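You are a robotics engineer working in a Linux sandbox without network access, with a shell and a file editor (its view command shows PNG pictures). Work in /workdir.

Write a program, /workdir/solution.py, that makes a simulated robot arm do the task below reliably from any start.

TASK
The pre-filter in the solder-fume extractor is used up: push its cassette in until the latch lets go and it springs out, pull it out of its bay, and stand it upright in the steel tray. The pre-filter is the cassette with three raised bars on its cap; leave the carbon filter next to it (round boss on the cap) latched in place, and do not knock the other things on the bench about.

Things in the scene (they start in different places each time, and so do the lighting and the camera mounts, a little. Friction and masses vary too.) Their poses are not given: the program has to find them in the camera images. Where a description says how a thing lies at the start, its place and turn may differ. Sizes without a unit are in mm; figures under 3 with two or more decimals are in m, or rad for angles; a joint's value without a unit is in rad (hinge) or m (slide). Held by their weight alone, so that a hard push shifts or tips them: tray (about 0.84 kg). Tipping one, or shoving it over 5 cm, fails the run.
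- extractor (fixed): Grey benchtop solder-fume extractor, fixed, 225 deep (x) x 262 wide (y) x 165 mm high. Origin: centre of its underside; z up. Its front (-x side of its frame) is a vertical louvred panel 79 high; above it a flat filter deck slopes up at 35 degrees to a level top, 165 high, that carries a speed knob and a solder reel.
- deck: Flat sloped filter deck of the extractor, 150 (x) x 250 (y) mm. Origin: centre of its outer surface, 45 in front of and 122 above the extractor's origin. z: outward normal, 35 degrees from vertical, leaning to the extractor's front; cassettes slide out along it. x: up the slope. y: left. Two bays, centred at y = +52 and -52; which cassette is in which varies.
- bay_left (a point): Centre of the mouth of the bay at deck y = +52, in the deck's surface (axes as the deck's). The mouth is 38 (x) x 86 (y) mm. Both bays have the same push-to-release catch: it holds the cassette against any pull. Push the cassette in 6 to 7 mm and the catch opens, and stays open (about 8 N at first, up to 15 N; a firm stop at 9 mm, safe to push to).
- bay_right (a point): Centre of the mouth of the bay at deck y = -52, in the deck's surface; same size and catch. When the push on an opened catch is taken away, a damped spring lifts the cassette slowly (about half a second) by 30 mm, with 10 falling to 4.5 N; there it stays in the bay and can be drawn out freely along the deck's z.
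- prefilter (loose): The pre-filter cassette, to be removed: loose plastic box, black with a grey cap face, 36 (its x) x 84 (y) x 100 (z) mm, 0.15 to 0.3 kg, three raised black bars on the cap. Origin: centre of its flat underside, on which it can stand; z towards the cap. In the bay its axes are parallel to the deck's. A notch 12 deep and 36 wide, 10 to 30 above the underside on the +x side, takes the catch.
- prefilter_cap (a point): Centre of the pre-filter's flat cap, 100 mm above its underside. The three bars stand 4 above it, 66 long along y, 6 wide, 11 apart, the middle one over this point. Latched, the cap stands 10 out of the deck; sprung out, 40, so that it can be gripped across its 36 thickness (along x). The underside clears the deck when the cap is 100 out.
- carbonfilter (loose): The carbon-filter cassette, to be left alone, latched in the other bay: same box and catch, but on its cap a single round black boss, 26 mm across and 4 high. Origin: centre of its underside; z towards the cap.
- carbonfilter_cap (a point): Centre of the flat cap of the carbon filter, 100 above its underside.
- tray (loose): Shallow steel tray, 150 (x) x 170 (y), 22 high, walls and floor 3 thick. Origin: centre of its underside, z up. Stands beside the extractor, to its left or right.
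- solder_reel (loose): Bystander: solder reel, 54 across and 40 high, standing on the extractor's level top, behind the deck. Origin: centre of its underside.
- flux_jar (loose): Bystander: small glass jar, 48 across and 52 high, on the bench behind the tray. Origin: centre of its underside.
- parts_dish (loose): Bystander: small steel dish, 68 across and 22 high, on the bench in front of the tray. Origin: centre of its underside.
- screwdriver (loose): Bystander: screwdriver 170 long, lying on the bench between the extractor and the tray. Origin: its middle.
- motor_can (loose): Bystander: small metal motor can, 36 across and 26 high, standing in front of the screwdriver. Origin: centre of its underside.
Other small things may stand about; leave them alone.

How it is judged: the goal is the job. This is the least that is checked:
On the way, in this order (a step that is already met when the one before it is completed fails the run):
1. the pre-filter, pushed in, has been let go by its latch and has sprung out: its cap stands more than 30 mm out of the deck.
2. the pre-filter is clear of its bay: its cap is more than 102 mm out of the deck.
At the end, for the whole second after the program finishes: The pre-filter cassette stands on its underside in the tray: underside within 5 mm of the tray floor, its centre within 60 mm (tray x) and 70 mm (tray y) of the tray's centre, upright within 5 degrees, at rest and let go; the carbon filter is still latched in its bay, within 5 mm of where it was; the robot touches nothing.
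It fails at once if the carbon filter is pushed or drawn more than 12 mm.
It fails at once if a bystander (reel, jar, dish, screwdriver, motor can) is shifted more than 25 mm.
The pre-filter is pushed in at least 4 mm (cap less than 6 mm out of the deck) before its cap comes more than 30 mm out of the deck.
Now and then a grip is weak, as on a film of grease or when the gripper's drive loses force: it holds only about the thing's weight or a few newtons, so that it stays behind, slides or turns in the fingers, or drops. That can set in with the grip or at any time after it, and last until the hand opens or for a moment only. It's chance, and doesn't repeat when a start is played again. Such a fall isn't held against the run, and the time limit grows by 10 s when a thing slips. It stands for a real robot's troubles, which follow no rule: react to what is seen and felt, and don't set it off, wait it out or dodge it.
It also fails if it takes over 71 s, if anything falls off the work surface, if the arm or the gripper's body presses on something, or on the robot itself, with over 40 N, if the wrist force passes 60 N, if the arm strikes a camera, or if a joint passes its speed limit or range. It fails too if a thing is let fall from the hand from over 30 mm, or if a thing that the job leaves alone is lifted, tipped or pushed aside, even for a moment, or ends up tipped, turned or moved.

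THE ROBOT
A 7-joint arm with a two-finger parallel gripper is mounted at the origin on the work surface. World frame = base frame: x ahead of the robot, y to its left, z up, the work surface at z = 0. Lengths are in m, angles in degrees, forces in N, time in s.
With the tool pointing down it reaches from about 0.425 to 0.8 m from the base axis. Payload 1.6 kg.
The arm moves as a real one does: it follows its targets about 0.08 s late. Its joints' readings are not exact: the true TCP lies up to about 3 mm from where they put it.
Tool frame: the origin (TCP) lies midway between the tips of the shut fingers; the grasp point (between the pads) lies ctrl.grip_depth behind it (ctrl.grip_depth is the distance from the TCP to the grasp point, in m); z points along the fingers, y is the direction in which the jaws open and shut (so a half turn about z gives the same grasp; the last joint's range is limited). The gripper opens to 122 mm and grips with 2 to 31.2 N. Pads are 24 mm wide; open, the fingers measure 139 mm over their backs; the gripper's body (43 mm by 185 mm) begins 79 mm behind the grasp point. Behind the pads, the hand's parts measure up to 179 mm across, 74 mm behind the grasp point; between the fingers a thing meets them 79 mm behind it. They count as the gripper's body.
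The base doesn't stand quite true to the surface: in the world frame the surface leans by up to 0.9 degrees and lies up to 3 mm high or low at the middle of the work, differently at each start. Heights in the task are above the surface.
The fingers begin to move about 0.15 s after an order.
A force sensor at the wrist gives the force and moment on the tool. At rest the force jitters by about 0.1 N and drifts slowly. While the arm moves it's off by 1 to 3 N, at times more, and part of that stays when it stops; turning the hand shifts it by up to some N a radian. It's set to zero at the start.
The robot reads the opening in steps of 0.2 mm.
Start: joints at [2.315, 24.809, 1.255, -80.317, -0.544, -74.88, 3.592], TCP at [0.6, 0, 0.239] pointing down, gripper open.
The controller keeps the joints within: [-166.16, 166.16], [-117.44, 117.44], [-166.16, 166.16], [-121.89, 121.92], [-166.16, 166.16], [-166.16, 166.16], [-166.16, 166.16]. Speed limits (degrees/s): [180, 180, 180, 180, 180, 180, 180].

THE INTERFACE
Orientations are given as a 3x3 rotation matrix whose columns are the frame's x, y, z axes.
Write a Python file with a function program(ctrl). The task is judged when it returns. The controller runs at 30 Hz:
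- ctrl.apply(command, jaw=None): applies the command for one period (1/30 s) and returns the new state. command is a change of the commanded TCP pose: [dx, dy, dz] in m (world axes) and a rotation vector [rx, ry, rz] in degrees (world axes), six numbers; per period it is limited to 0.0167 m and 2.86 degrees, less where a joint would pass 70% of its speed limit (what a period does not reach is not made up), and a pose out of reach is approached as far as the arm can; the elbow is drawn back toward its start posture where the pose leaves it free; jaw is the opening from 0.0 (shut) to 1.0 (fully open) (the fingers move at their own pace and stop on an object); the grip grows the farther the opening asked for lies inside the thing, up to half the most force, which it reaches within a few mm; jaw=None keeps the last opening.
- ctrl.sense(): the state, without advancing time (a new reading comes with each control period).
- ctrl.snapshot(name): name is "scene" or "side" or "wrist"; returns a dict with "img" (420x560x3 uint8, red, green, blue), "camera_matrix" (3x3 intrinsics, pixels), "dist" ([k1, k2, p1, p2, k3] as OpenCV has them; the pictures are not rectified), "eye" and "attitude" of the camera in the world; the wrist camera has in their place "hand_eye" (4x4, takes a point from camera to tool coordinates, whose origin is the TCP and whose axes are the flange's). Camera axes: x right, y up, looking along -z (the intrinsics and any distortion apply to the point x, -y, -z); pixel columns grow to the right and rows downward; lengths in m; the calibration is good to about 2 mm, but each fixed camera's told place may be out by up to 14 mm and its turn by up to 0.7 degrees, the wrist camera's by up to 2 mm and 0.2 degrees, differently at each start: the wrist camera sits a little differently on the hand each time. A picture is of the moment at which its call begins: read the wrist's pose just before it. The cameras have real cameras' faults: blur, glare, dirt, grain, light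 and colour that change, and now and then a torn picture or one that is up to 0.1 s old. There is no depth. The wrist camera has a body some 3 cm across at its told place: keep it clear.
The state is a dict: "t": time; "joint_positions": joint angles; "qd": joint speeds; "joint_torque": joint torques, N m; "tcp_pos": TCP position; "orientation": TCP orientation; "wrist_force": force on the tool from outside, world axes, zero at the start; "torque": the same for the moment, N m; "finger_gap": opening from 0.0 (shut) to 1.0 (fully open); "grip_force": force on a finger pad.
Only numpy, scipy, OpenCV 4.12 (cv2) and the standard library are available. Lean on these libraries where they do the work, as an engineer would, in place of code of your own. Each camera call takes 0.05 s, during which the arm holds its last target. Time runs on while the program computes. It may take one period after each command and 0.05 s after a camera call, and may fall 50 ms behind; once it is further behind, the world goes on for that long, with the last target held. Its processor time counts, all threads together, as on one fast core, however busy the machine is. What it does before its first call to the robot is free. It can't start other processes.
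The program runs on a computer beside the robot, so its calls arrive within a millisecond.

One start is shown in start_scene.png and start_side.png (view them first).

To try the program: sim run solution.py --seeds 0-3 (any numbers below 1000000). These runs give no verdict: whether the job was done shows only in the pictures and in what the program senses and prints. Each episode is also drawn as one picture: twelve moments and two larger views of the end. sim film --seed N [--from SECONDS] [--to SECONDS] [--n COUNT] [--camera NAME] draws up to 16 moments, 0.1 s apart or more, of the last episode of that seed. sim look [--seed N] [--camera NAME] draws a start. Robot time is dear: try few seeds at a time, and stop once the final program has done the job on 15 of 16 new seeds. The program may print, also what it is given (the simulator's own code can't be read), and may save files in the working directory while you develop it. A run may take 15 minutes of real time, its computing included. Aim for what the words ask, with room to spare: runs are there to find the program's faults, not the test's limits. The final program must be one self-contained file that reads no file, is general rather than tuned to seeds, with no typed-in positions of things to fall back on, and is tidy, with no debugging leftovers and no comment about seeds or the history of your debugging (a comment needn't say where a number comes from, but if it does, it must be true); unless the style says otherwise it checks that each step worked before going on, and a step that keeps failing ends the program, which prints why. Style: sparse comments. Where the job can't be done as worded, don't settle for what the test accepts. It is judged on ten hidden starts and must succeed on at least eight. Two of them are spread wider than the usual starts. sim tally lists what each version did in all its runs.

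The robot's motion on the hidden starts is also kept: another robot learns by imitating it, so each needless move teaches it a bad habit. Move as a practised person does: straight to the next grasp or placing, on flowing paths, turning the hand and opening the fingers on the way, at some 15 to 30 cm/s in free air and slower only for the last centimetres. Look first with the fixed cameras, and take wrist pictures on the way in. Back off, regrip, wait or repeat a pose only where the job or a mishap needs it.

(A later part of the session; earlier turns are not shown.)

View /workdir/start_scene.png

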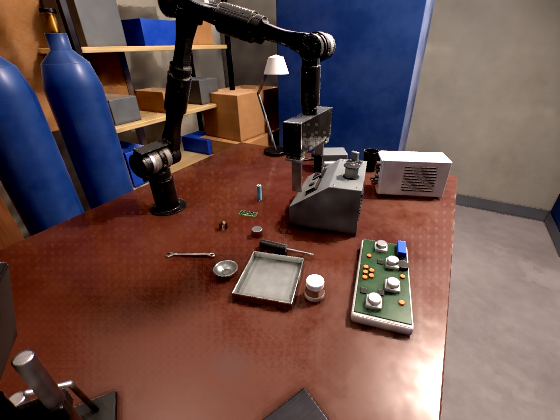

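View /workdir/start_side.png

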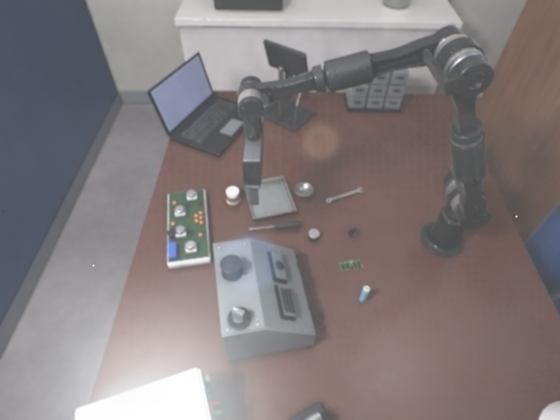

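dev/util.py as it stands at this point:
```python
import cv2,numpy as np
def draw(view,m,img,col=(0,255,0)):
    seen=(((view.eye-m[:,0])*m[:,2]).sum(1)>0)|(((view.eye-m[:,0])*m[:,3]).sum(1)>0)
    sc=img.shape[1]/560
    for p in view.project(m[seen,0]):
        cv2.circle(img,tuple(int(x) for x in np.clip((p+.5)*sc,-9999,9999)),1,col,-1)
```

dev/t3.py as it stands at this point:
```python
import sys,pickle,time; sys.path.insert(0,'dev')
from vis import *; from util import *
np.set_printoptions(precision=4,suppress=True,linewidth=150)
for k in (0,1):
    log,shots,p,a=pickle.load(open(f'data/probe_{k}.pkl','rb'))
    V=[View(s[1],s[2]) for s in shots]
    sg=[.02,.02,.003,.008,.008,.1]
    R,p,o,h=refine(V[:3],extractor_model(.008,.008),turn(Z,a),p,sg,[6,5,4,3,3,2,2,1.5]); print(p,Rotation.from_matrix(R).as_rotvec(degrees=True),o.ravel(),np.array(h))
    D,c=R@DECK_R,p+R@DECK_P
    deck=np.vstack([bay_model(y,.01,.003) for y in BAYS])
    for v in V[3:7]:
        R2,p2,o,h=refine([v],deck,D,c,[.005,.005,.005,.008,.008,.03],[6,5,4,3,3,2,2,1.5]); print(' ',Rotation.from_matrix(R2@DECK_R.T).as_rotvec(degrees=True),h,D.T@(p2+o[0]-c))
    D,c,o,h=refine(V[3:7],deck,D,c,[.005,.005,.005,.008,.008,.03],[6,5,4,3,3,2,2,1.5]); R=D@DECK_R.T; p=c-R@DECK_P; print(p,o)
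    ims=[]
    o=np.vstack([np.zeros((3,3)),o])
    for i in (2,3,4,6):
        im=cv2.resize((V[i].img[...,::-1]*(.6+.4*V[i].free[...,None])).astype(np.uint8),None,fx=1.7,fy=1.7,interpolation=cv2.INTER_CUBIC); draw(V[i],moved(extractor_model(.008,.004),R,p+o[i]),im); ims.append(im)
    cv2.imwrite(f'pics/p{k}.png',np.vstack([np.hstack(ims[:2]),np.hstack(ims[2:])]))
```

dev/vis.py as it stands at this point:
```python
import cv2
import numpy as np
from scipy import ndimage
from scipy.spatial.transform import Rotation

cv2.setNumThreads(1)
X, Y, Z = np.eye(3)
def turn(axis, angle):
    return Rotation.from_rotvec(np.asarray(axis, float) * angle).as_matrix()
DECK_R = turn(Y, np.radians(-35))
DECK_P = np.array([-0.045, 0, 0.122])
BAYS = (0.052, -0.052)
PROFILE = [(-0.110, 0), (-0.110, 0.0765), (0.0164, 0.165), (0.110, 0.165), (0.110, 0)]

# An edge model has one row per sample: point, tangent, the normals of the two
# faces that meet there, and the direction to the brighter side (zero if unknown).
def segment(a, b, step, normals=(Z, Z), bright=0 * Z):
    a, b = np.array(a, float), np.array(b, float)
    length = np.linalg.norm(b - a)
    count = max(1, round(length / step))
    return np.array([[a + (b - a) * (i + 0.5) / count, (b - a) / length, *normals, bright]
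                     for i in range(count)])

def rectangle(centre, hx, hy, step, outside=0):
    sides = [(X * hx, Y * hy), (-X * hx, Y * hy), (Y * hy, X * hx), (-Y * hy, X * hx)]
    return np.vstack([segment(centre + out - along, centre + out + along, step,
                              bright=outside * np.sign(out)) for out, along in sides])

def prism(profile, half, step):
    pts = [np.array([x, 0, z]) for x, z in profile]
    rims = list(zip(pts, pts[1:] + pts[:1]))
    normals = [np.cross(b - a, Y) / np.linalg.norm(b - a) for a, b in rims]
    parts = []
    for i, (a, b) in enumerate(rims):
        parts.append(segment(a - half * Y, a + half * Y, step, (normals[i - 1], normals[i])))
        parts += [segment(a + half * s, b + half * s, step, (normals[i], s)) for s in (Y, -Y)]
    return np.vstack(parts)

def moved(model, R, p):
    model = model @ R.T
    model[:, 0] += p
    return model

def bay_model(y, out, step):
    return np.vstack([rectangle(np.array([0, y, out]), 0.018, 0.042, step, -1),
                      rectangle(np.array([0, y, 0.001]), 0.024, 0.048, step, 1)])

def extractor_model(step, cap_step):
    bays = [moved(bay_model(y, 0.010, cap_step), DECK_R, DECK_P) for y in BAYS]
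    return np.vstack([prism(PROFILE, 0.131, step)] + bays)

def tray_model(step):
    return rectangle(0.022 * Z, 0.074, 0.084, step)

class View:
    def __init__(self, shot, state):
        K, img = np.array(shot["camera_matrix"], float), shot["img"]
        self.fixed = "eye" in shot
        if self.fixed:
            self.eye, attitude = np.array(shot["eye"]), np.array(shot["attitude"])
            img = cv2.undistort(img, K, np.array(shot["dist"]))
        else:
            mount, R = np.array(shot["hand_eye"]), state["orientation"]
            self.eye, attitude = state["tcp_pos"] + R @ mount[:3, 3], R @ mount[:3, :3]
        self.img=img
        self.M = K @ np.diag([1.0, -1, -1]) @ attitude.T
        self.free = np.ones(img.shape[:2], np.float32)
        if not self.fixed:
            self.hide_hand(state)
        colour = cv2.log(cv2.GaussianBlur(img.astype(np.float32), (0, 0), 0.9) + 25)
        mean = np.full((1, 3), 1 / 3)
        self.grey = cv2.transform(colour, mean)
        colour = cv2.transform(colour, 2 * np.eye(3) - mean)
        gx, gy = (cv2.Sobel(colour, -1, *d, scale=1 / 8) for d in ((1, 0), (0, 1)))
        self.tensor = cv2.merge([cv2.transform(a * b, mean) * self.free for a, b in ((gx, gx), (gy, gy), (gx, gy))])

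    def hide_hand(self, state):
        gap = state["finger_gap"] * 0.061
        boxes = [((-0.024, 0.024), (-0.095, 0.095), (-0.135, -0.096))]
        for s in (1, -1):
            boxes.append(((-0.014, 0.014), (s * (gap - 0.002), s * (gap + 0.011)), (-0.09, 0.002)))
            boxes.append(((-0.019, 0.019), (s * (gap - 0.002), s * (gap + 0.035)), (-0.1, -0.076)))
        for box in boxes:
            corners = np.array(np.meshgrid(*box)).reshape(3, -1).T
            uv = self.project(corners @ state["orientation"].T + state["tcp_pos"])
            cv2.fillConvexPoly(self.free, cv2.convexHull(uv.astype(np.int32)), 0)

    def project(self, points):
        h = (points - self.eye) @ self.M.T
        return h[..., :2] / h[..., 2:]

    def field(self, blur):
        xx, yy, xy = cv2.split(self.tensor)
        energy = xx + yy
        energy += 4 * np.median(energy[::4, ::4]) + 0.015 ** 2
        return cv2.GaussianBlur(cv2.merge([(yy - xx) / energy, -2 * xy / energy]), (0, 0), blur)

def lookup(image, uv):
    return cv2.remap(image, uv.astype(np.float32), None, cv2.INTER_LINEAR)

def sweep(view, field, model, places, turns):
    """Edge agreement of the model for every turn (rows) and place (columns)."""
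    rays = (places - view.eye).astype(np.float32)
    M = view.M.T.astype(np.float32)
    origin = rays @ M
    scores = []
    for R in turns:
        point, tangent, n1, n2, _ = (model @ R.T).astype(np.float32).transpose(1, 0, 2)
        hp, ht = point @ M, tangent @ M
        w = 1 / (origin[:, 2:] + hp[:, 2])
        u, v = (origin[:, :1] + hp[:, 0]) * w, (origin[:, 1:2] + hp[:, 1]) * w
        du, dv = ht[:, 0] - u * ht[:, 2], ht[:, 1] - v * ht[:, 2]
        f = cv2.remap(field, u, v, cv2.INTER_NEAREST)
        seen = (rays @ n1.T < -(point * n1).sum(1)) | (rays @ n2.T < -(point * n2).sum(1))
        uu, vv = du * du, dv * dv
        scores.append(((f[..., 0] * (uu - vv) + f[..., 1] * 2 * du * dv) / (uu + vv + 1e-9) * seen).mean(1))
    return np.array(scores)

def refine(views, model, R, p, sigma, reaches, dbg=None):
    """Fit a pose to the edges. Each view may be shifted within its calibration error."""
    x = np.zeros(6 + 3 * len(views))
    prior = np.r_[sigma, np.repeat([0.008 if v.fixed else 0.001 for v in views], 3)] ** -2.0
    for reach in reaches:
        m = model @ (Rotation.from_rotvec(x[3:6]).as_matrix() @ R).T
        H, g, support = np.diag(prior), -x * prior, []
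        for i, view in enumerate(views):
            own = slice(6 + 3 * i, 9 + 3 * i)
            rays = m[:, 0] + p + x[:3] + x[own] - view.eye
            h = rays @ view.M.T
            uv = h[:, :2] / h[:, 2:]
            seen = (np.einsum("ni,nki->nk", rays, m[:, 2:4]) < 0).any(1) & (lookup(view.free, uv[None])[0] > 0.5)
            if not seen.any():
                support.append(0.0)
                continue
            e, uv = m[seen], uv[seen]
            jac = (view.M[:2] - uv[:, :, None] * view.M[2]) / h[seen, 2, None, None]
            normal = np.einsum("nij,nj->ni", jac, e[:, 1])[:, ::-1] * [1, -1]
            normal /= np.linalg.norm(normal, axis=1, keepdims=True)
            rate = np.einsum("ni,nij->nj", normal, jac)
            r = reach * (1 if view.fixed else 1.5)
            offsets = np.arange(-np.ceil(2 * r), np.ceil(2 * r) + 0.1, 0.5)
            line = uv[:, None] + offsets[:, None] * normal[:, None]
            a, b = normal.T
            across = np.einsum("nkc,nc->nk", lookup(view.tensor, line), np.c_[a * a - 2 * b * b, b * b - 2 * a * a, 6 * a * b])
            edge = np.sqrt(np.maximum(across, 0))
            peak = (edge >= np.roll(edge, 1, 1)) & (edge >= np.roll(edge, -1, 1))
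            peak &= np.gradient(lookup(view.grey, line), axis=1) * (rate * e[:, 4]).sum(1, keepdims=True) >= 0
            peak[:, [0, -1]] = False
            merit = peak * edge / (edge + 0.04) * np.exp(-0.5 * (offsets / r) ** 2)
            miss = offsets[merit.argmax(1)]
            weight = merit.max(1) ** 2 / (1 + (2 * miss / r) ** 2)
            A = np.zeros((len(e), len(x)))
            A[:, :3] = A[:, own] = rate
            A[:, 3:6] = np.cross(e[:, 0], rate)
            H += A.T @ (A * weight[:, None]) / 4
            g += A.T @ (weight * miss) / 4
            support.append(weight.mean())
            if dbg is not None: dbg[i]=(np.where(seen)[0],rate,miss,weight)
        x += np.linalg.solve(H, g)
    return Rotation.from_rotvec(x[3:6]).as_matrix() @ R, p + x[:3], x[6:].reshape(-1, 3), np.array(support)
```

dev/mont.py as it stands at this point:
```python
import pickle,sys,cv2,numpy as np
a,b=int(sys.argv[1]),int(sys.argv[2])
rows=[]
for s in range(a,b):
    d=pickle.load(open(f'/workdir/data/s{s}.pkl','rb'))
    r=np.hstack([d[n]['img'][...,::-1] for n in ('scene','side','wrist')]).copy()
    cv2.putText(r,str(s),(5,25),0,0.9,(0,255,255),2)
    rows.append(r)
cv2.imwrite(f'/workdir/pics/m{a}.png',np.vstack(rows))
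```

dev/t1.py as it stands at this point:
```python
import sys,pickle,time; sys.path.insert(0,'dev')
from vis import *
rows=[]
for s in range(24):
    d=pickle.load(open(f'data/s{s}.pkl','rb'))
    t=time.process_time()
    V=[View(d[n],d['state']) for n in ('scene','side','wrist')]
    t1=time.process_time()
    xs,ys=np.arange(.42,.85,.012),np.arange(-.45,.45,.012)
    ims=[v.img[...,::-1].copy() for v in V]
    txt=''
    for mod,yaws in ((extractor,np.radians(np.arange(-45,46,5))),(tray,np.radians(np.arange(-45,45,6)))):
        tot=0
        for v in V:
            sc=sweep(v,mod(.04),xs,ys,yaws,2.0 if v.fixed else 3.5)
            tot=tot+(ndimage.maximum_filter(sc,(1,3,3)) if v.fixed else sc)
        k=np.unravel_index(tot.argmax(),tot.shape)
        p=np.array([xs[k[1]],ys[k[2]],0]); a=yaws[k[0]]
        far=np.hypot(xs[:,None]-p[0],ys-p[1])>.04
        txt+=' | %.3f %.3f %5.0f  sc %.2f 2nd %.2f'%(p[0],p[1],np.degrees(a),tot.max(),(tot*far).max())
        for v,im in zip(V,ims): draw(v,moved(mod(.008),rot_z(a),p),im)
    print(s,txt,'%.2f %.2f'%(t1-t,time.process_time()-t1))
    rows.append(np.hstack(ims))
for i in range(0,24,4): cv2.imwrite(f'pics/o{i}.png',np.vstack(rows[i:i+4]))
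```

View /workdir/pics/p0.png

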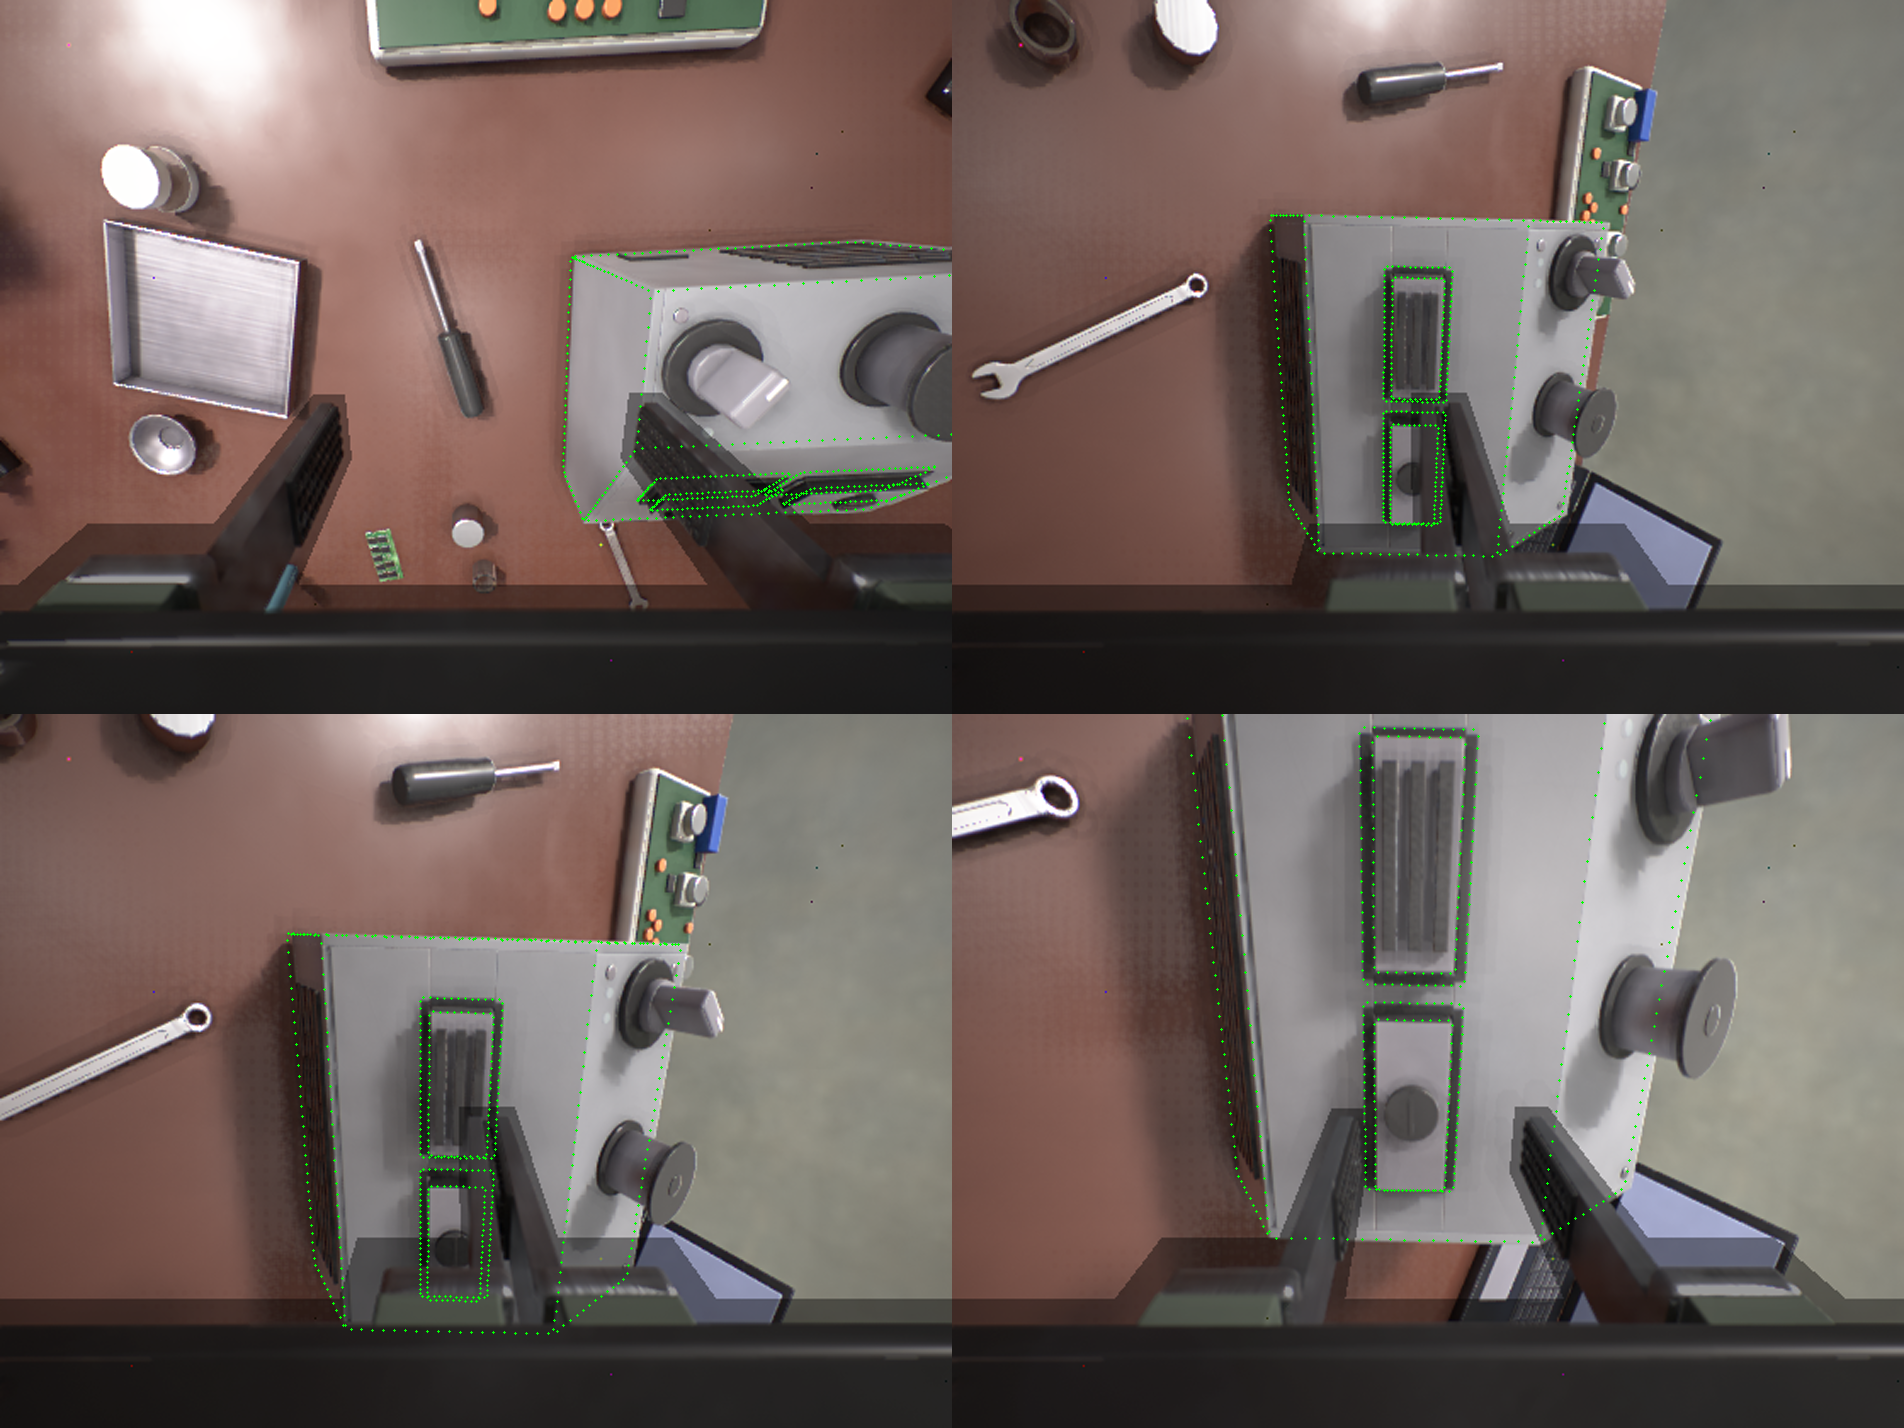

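```bash
cd /workdir; sed -i 's/(-0.024, 0.024), (-0.095, 0.095), (-0.135, -0.096)/(-0.023, 0.023), (-0.095, 0.095), (-0.135, -0.1)/; s/(-0.019, 0.019), (s \* (gap - 0.002), s \* (gap + 0.035)), (-0.1, -0.076)/(-0.017, 0.017), (s * (gap - 0.002), s * (gap + 0.035)), (-0.11, -0.083)/' dev/vis.py
cat > dev/t4.py <<'E'
import sys,pickle,time; sys.path.insert(0,'dev')
import vis
from vis import *; from util import *
np.set_printoptions(precision=4,suppress=True,linewidth=150)
data=[]
for k in (0,1):
    log,shots,p,a=pickle.load(open(f'data/probe_{k}.pkl','rb'))
    V=[View(s[1],s[2]) for s in shots]
    R,p,o,h=refine(V[:3],extractor_model(.008,.008),turn(Z,a),p,[.02,.02,.003,.008,.008,.1],[6,5,4,3,3,2,2,1.5])
    deck=np.vstack([bay_model(y,.01,.003) for y in BAYS])
    D,c,o,h=refine(V[3:7],deck,R@DECK_R,p+R@DECK_P,[.005,.005,.005,.008,.008,.03],[6,5,4,3,3,2,2,1.5]); R=D@DECK_R.T; p=c-R@DECK_P
    data.append((V[:7],R,p))
def score(x):
    vis.PROFILE=[(x[0],0),(x[0],x[1]),(x[2],.165),(x[3],.165),(x[3],0)]
    return sum(refine(V,extractor_model(.005,.004),R,p,[.005,.005,.005,.008,.008,.03],[3,2,1.5,1,1,1])[3][2:].sum() for V,R,p in data)
x=np.array([-.109,.078,.0164,.1125])
for it in range(2):
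  for i in range(4):
    c=x[i]+np.arange(-4,5)*.001; s=[score(np.where(np.arange(4)==i,v,x)) for v in c]; x[i]=c[np.argmax(s)]; print(i,x,np.array(s))
E
python3 dev/t4.py
```

```text
0 [-0.112   0.078   0.0164  0.1125] [2.77   2.9182 2.9155 2.7629 2.7116 2.6672 2.5808 2.6296 2.6665]
1 [-0.112   0.078   0.0164  0.1125] [2.6567 2.7186 2.8086 2.8812 2.9182 2.896  2.8539 2.7981 2.7666]
2 [-0.112   0.078   0.0154  0.1125] [2.7968 2.8431 2.9043 2.9583 2.9182 2.8236 2.7876 2.7694 2.7601]
3 [-0.112   0.078   0.0154  0.1145] [2.76   2.7706 2.8333 2.8948 2.9583 3.0245 3.0741 3.0146 2.8792]
0 [-0.111   0.078   0.0154  0.1145] [2.7527 2.773  2.8051 2.8824 3.0741 3.1353 3.0023 2.9146 2.8886]
1 [-0.111   0.077   0.0154  0.1145] [2.9957 3.073  3.1279 3.1949 3.1353 3.0629 2.9878 2.9072 2.8285]
2 [-0.111   0.077   0.0154  0.1145] [3.0408 3.0611 3.0894 3.1407 3.1949 3.1515 3.0775 3.0393 3.0138]
3 [-0.111   0.077   0.0154  0.1145] [2.8265 2.906  2.999  3.0973 3.1949 3.1668 3.0598 2.9881 2.9181]
```

```bash
cd /workdir; sed -i 's/^PROFILE = .*/PROFILE = [(-0.111, 0), (-0.111, 0.077), (0.016, 0.165), (0.114, 0.165), (0.114, 0)]/' dev/vis.py
cat >> dev/vis.py <<'E'

def grid(xs, ys, z=0.0):
    return np.stack(np.meshgrid(xs, ys, [z], indexing="ij"), -1).reshape(-1, 3)

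def find_on_bench(views, fields, coarse, fine, yaws, allowed=None):
    xs, ys = np.arange(0.36, 0.83, 0.012), np.arange(-0.48, 0.48, 0.012)
    places, turns = grid(xs, ys), [turn(Z, a) for a in np.radians(yaws)]
    total = 0
    for view, field in zip(views, fields):
        score = sweep(view, field, coarse, places, turns).reshape(-1, len(xs), len(ys))
        total += ndimage.maximum_filter(score, (1, 3, 3)) if view.fixed else score
    total = total.reshape(len(turns), -1)
    if allowed:
        total *= allowed(places)
    fits = []
    for _ in range(3):
        i, j = np.unravel_index(total.argmax(), total.shape)
        fits.append(refine(views, fine, turns[i], places[j], [0.02, 0.02, 0.003, 0.008, 0.008, 0.1], [6, 5, 4, 3, 2, 2, 1.5]))
        total[:, np.linalg.norm(places - places[j], axis=1) < 0.02] = 0
    print([round(f[3].sum(),2) for f in fits],end=' ')
    return max(fits, key=lambda fit: fit[3].sum())

def bossiness(view, D, centre):
    """How much darker the middle of a cap is than the places where only bars would lie."""
    def patch(xs, ys):
        uv = view.project(grid(xs, ys, 0.0135) @ D.T + centre)[None]
        return lookup(view.grey, uv)[lookup(view.free, uv) > 0.5]
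    middle = patch(np.linspace(-0.007, 0.007, 8), np.linspace(-0.007, 0.007, 6))
    ends = patch(np.linspace(-0.007, 0.007, 8), [-0.029, -0.026, -0.023, 0.023, 0.026, 0.029])
    return ends.mean() - middle.mean() if min(len(middle), len(ends)) >= 20 else np.nan
E
cat > dev/t5.py <<'E'
import sys,pickle,time; sys.path.insert(0,'dev')
from vis import *; from util import *
np.set_printoptions(precision=2,suppress=True,linewidth=150)
rows=[];crops=[]
EC,EF,TC,TF=extractor_model(.05,.04),extractor_model(.012,.008),tray_model(.04),tray_model(.008)
for s in range(int(sys.argv[1]),int(sys.argv[2])):
    d=pickle.load(open(f'data/s{s}.pkl','rb'))
    t=time.process_time()
    V=[View(d[n],d['state']) for n in ('scene','side','wrist')]
    F=[v.field(2 if v.fixed else 3.5) for v in V]
    print(s,end=' ')
    R,p,o,h=find_on_bench(V,F,EC,EF,np.arange(-45,46,5))
    R2,p2,o2,h2=find_on_bench(V,F,TC,TF,np.arange(-90,90,6),lambda P:np.linalg.norm(P-p,axis=1)>.2)
    D,c=R@DECK_R,p+R@DECK_P
    b=np.array([[bossiness(v,D,c+oo+D[:,1]*y) for y in BAYS] for v,oo in zip(V,o)])
    print((p*1e3).round(),Rotation.from_matrix(R).as_rotvec(degrees=True).round(1),h,(p2*1e3).round(),h2,b.ravel(),'%.2f'%(time.process_time()-t))
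    ims=[v.img[...,::-1].copy() for v in V]
    crops.append(np.hstack([lookup(v.img,v.project(grid(np.arange(-.035,.035,.0007),np.arange(-.11,.11,.0007),.012)@D.T+c+oo).reshape(100,-1,2))[...,::-1] for v,oo in zip(V,o)]))
    for i in range(3): draw(V[i],moved(EF,R,p+o[i]),ims[i]); draw(V[i],moved(TF,R2,p2+o2[i]),ims[i])
    rows.append(np.hstack(ims))
for i in range(0,len(rows),4): cv2.imwrite(f'pics/o{i}.png',np.vstack(rows[i:i+4]))
n=len(crops)//2
cv2.imwrite('pics/crops.png',np.hstack([np.vstack(crops[:n]),np.vstack(crops[n:2*n])]))
E
OMP_NUM_THREADS=1 OPENBLAS_NUM_THREADS=1 python3 dev/t5.py 0 24 | sed 's/np.float64//g'
```

View /workdir/pics/crops.png

```text
0 [(0.65), (0.58), (0.6)] [(0.84), (1.08), (0.7)] [586. 231.  -1.] [  0.2   0.3 -16.3] [0.18 0.29 0.18] [ 542. -179.    4.] [0.23 0.25 0.6 ] [-0.15  0.05  0.06  0.68  0.05  0.02] 0.25
Traceback (most recent call last):
  File "/workdir/dev/t5.py", line 18, in <module>
    crops.append(np.hstack([lookup(v.img,v.project(grid(np.arange(-.035,.035,.0007),np.arange(-.11,.11,.0007),.012)@D.T+c+oo).reshape(100,-1,2))[...,::-1] for v,oo in zip(V,o)]))
                                         ~~~~~~~~~~~~~~~~~~~~~~~~~~~~~~~~~~~~~~~~~~~~~~~~~~~~~~~~~~~~~~~~~~~~~~~~~~~~~~~~~~~~~~~~~~~~^^^^^^^^^^
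ValueError: cannot reshape array of size 63630 into shape (100,newaxis,2)
```

```text
The path /workdir/pics/crops.png does not exist. Please provide a valid path.
```

```bash
cd /workdir; sed -i 's/reshape(100,-1,2)/reshape(101,-1,2)/' dev/t5.py; OMP_NUM_THREADS=1 OPENBLAS_NUM_THREADS=1 python3 dev/t5.py 0 24 | sed 's/np.float64//g'
```

View /workdir/pics/crops.png

```text
0 [(0.65), (0.58), (0.6)] [(0.84), (1.08), (0.7)] [586. 231.  -1.] [  0.2   0.3 -16.3] [0.18 0.29 0.18] [ 542. -179.    4.] [0.23 0.25 0.6 ] [-0.15  0.05  0.06  0.68  0.05  0.02] 0.30
1 [(0.79), (0.46), (0.31)] [(1.3), (0.9), (1.23)] [ 550. -227.    0.] [ 0.1  0.8 15.3] [0.21 0.22 0.36] [658. 269.   3.] [0.35 0.31 0.64] [ 0.22  0.05  0.27  0.13   nan -0.05] 0.30
2 [(0.73), (0.66), (0.54)] [(1.08), (0.93), (0.71)] [558. 215.   2.] [  0.3  -0.1 -13.8] [0.19 0.28 0.26] [ 597. -132.    2.] [0.39 0.24 0.45] [-0.18  0.21  0.54  0.06  0.28   nan] 0.27
3 [(0.9), (0.68), (0.47)] [(1.41), (1.26), (1.45)] [ 535. -228.   -2.] [ 0.1 -0.4  2.8] [0.32 0.22 0.36] [583. 255.   4.] [0.45 0.37 0.63] [0.19 0.56 0.05 0.27  nan 0.44] 0.28
4 [(0.79), (0.66), (0.61)] [(1.27), (0.76), (1.1)] [602. 229.  -2.] [ -0.1  -0.3 -14.5] [0.28 0.26 0.25] [ 636. -300.    5.] [0.43 0.19 0.64] [ 0.21 -0.27  0.31  0.05  0.36 -0.04] 0.28
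5 [(0.84), (0.84), (0.64)] [(1.43), (1.03), (1.3)] [ 534. -231.   -2.] [ 0.2  0.1 -7.2] [0.25 0.24 0.35] [669. 175.  -1.] [0.49 0.29 0.65] [-0.06  0.16  0.08  0.37   nan  0.48] 0.29
6 [(0.96), (0.87), (0.49)] [(1.31), (0.82), (0.73)] [578. 218.   5.] [ 0.3  0.3 -4.4] [0.31 0.25 0.4 ] [ 675. -122.    5.] [0.44 0.21 0.65] [0.04 0.04 0.47 0.07 0.49 0.01] 0.28
7 [(0.8), (0.62), (0.61)] [(1.38), (1.34), (0.85)] [ 548. -207.    0.] [ 0.3 -0.  -9.5] [0.22 0.22 0.37] [672. 245.   7.] [0.42 0.39 0.57] [-0.13  0.27  0.06  0.36   nan  0.35] 0.27
8 [(0.8), (0.79), (0.54)] [(1.16), (1.19), (0.79)] [563. 251.   1.] [0.1 0.1 9.6] [0.22 0.25 0.33] [ 642. -113.   -0.] [0.42 0.29 0.49] [-0.29 -0.09  0.01  0.44 -0.05  0.56] 0.27
9 [(0.81), (0.58), (0.55)] [(1.1), (0.94), (0.55)] [ 580. -204.    1.] [-0.3  0.4  9.6] [0.25 0.27 0.3 ] [630. 281.  -1.] [0.39 0.34 0.37] [ 0.53 -0.15  0.25  0.17   nan -0.  ] 0.29
10 [(0.91), (0.84), (0.55)] [(1.25), (1.27), (0.74)] [607. 213.   3.] [  0.5   0.3 -12.1] [0.26 0.24 0.41] [ 629. -275.    1.] [0.4  0.21 0.66] [-0.02 -0.02  0.45  0.04  0.5  -0.02] 0.27
11 [(0.97), (0.76), (0.55)] [(1.35), (0.87), (0.94)] [546. 225.  -3.] [ -0.2   0.1 -16.3] [0.32 0.23 0.43] [ 502. -210.    1.] [0.53 0.23 0.59] [ 0.11  0.01  0.34  0.02  0.4  -0.  ] 0.26
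12 [(0.89), (0.36), (0.46)] [(1.49), (1.06), (1.16)] [ 552. -238.    3.] [ -0.4  -0.2 -11.3] [0.32 0.24 0.33] [516. 169.   3.] [0.46 0.46 0.56] [0.08 0.28 0.04 0.25  nan 0.45] 0.26
13 [(0.95), (0.56), (0.78)] [(1.3), (1.28), (0.92)] [ 534. -204.    1.] [-0.   0.5 -8.4] [0.26 0.28 0.41] [590. 295.   5.] [0.37 0.28 0.65] [-0.21  0.14  0.1   0.41   nan  0.53] 0.25
14 [(0.83), (0.51), (0.31)] [(1.25), (0.73), (0.87)] [ 573. -222.    2.] [-0.3 -0.1 12.4] [0.29 0.21 0.33] [522. 138.   4.] [0.29 0.37 0.59] [0.   0.72 0.05 0.3   nan 0.44] 0.25
15 [(0.78), (0.69), (0.54)] [(1.29), (0.94), (1.16)] [587. 245.   2.] [  0.2   0.3 -15.6] [0.2  0.25 0.33] [ 549. -141.    0.] [0.42 0.27 0.61] [-0.03  0.12  0.46  0.01  0.42  0.01] 0.25
16 [(0.77), (0.39), (0.47)] [(1.38), (0.79), (1.11)] [ 571. -247.    5.] [-0.1  0.2 -5.3] [0.3  0.21 0.25] [474. 268.   5.] [0.39 0.37 0.62] [0.02 0.34 0.01 0.4  0.04 0.41] 0.25
17 [(0.99), (0.82), (0.73)] [(1.25), (0.9), (1.08)] [600. 209.   6.] [ 0.5 -0.  -4.6] [0.29 0.31 0.39] [ 554. -316.    2.] [0.43 0.19 0.64] [-0.09  0.18  0.03  0.48 -0.02  0.52] 0.25
18 [(0.61), (0.51), (0.44)] [(0.97), (0.86), (0.98)] [ 594. -222.    4.] [  0.   -0.4 -14.7] [0.12 0.19 0.3 ] [449. 165.   1.] [0.35 0.25 0.38] [-0.14  0.01  0.38  0.11  0.45  0.02] 0.25
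19 [(0.84), (0.8), (0.43)] [(1.33), (0.95), (0.89)] [ 549. -212.   -1.] [  0.2  -0.2 -15.3] [0.23 0.27 0.35] [647. 245.   5.] [0.39 0.33 0.61] [ 0.32 -0.03  0.38  0.07   nan  0.03] 0.25
20 [(0.91), (0.71), (0.59)] [(1.36), (1.09), (1.08)] [ 557. -246.    4.] [ 0.1 -0.2  0. ] [0.37 0.22 0.33] [493. 297.   3.] [0.39 0.28 0.69] [-0.06  0.72  0.04  0.18   nan  0.47] 0.24
21 [(0.81), (0.62), (0.36)] [(1.07), (0.95), (0.77)] [596. 232.   1.] [ -0.2   0.4 -14.4] [0.18 0.27 0.35] [500. -97.   5.] [0.33 0.26 0.48] [-0.14 -0.    0.01  0.5  -0.    0.43] 0.24
22 [(0.84), (0.72), (0.51)] [(1.2), (0.97), (1.21)] [ 561. -200.    0.] [0.  0.4 4.9] [0.3  0.27 0.27] [453. 314.   2.] [0.39 0.22 0.6 ] [ 0.38 -0.09  0.32  0.16   nan -0.01] 0.25
23 [(0.74), (0.57), (0.49)] [(1.18), (1.03), (1.06)] [587. 235.   3.] [ -0.4   0.1 -12.9] [0.25 0.26 0.24] [ 624. -273.    4.] [0.61 0.25 0.32] [ 0.26 -0.03  0.52  0.04  0.43 -0.03] 0.25
```

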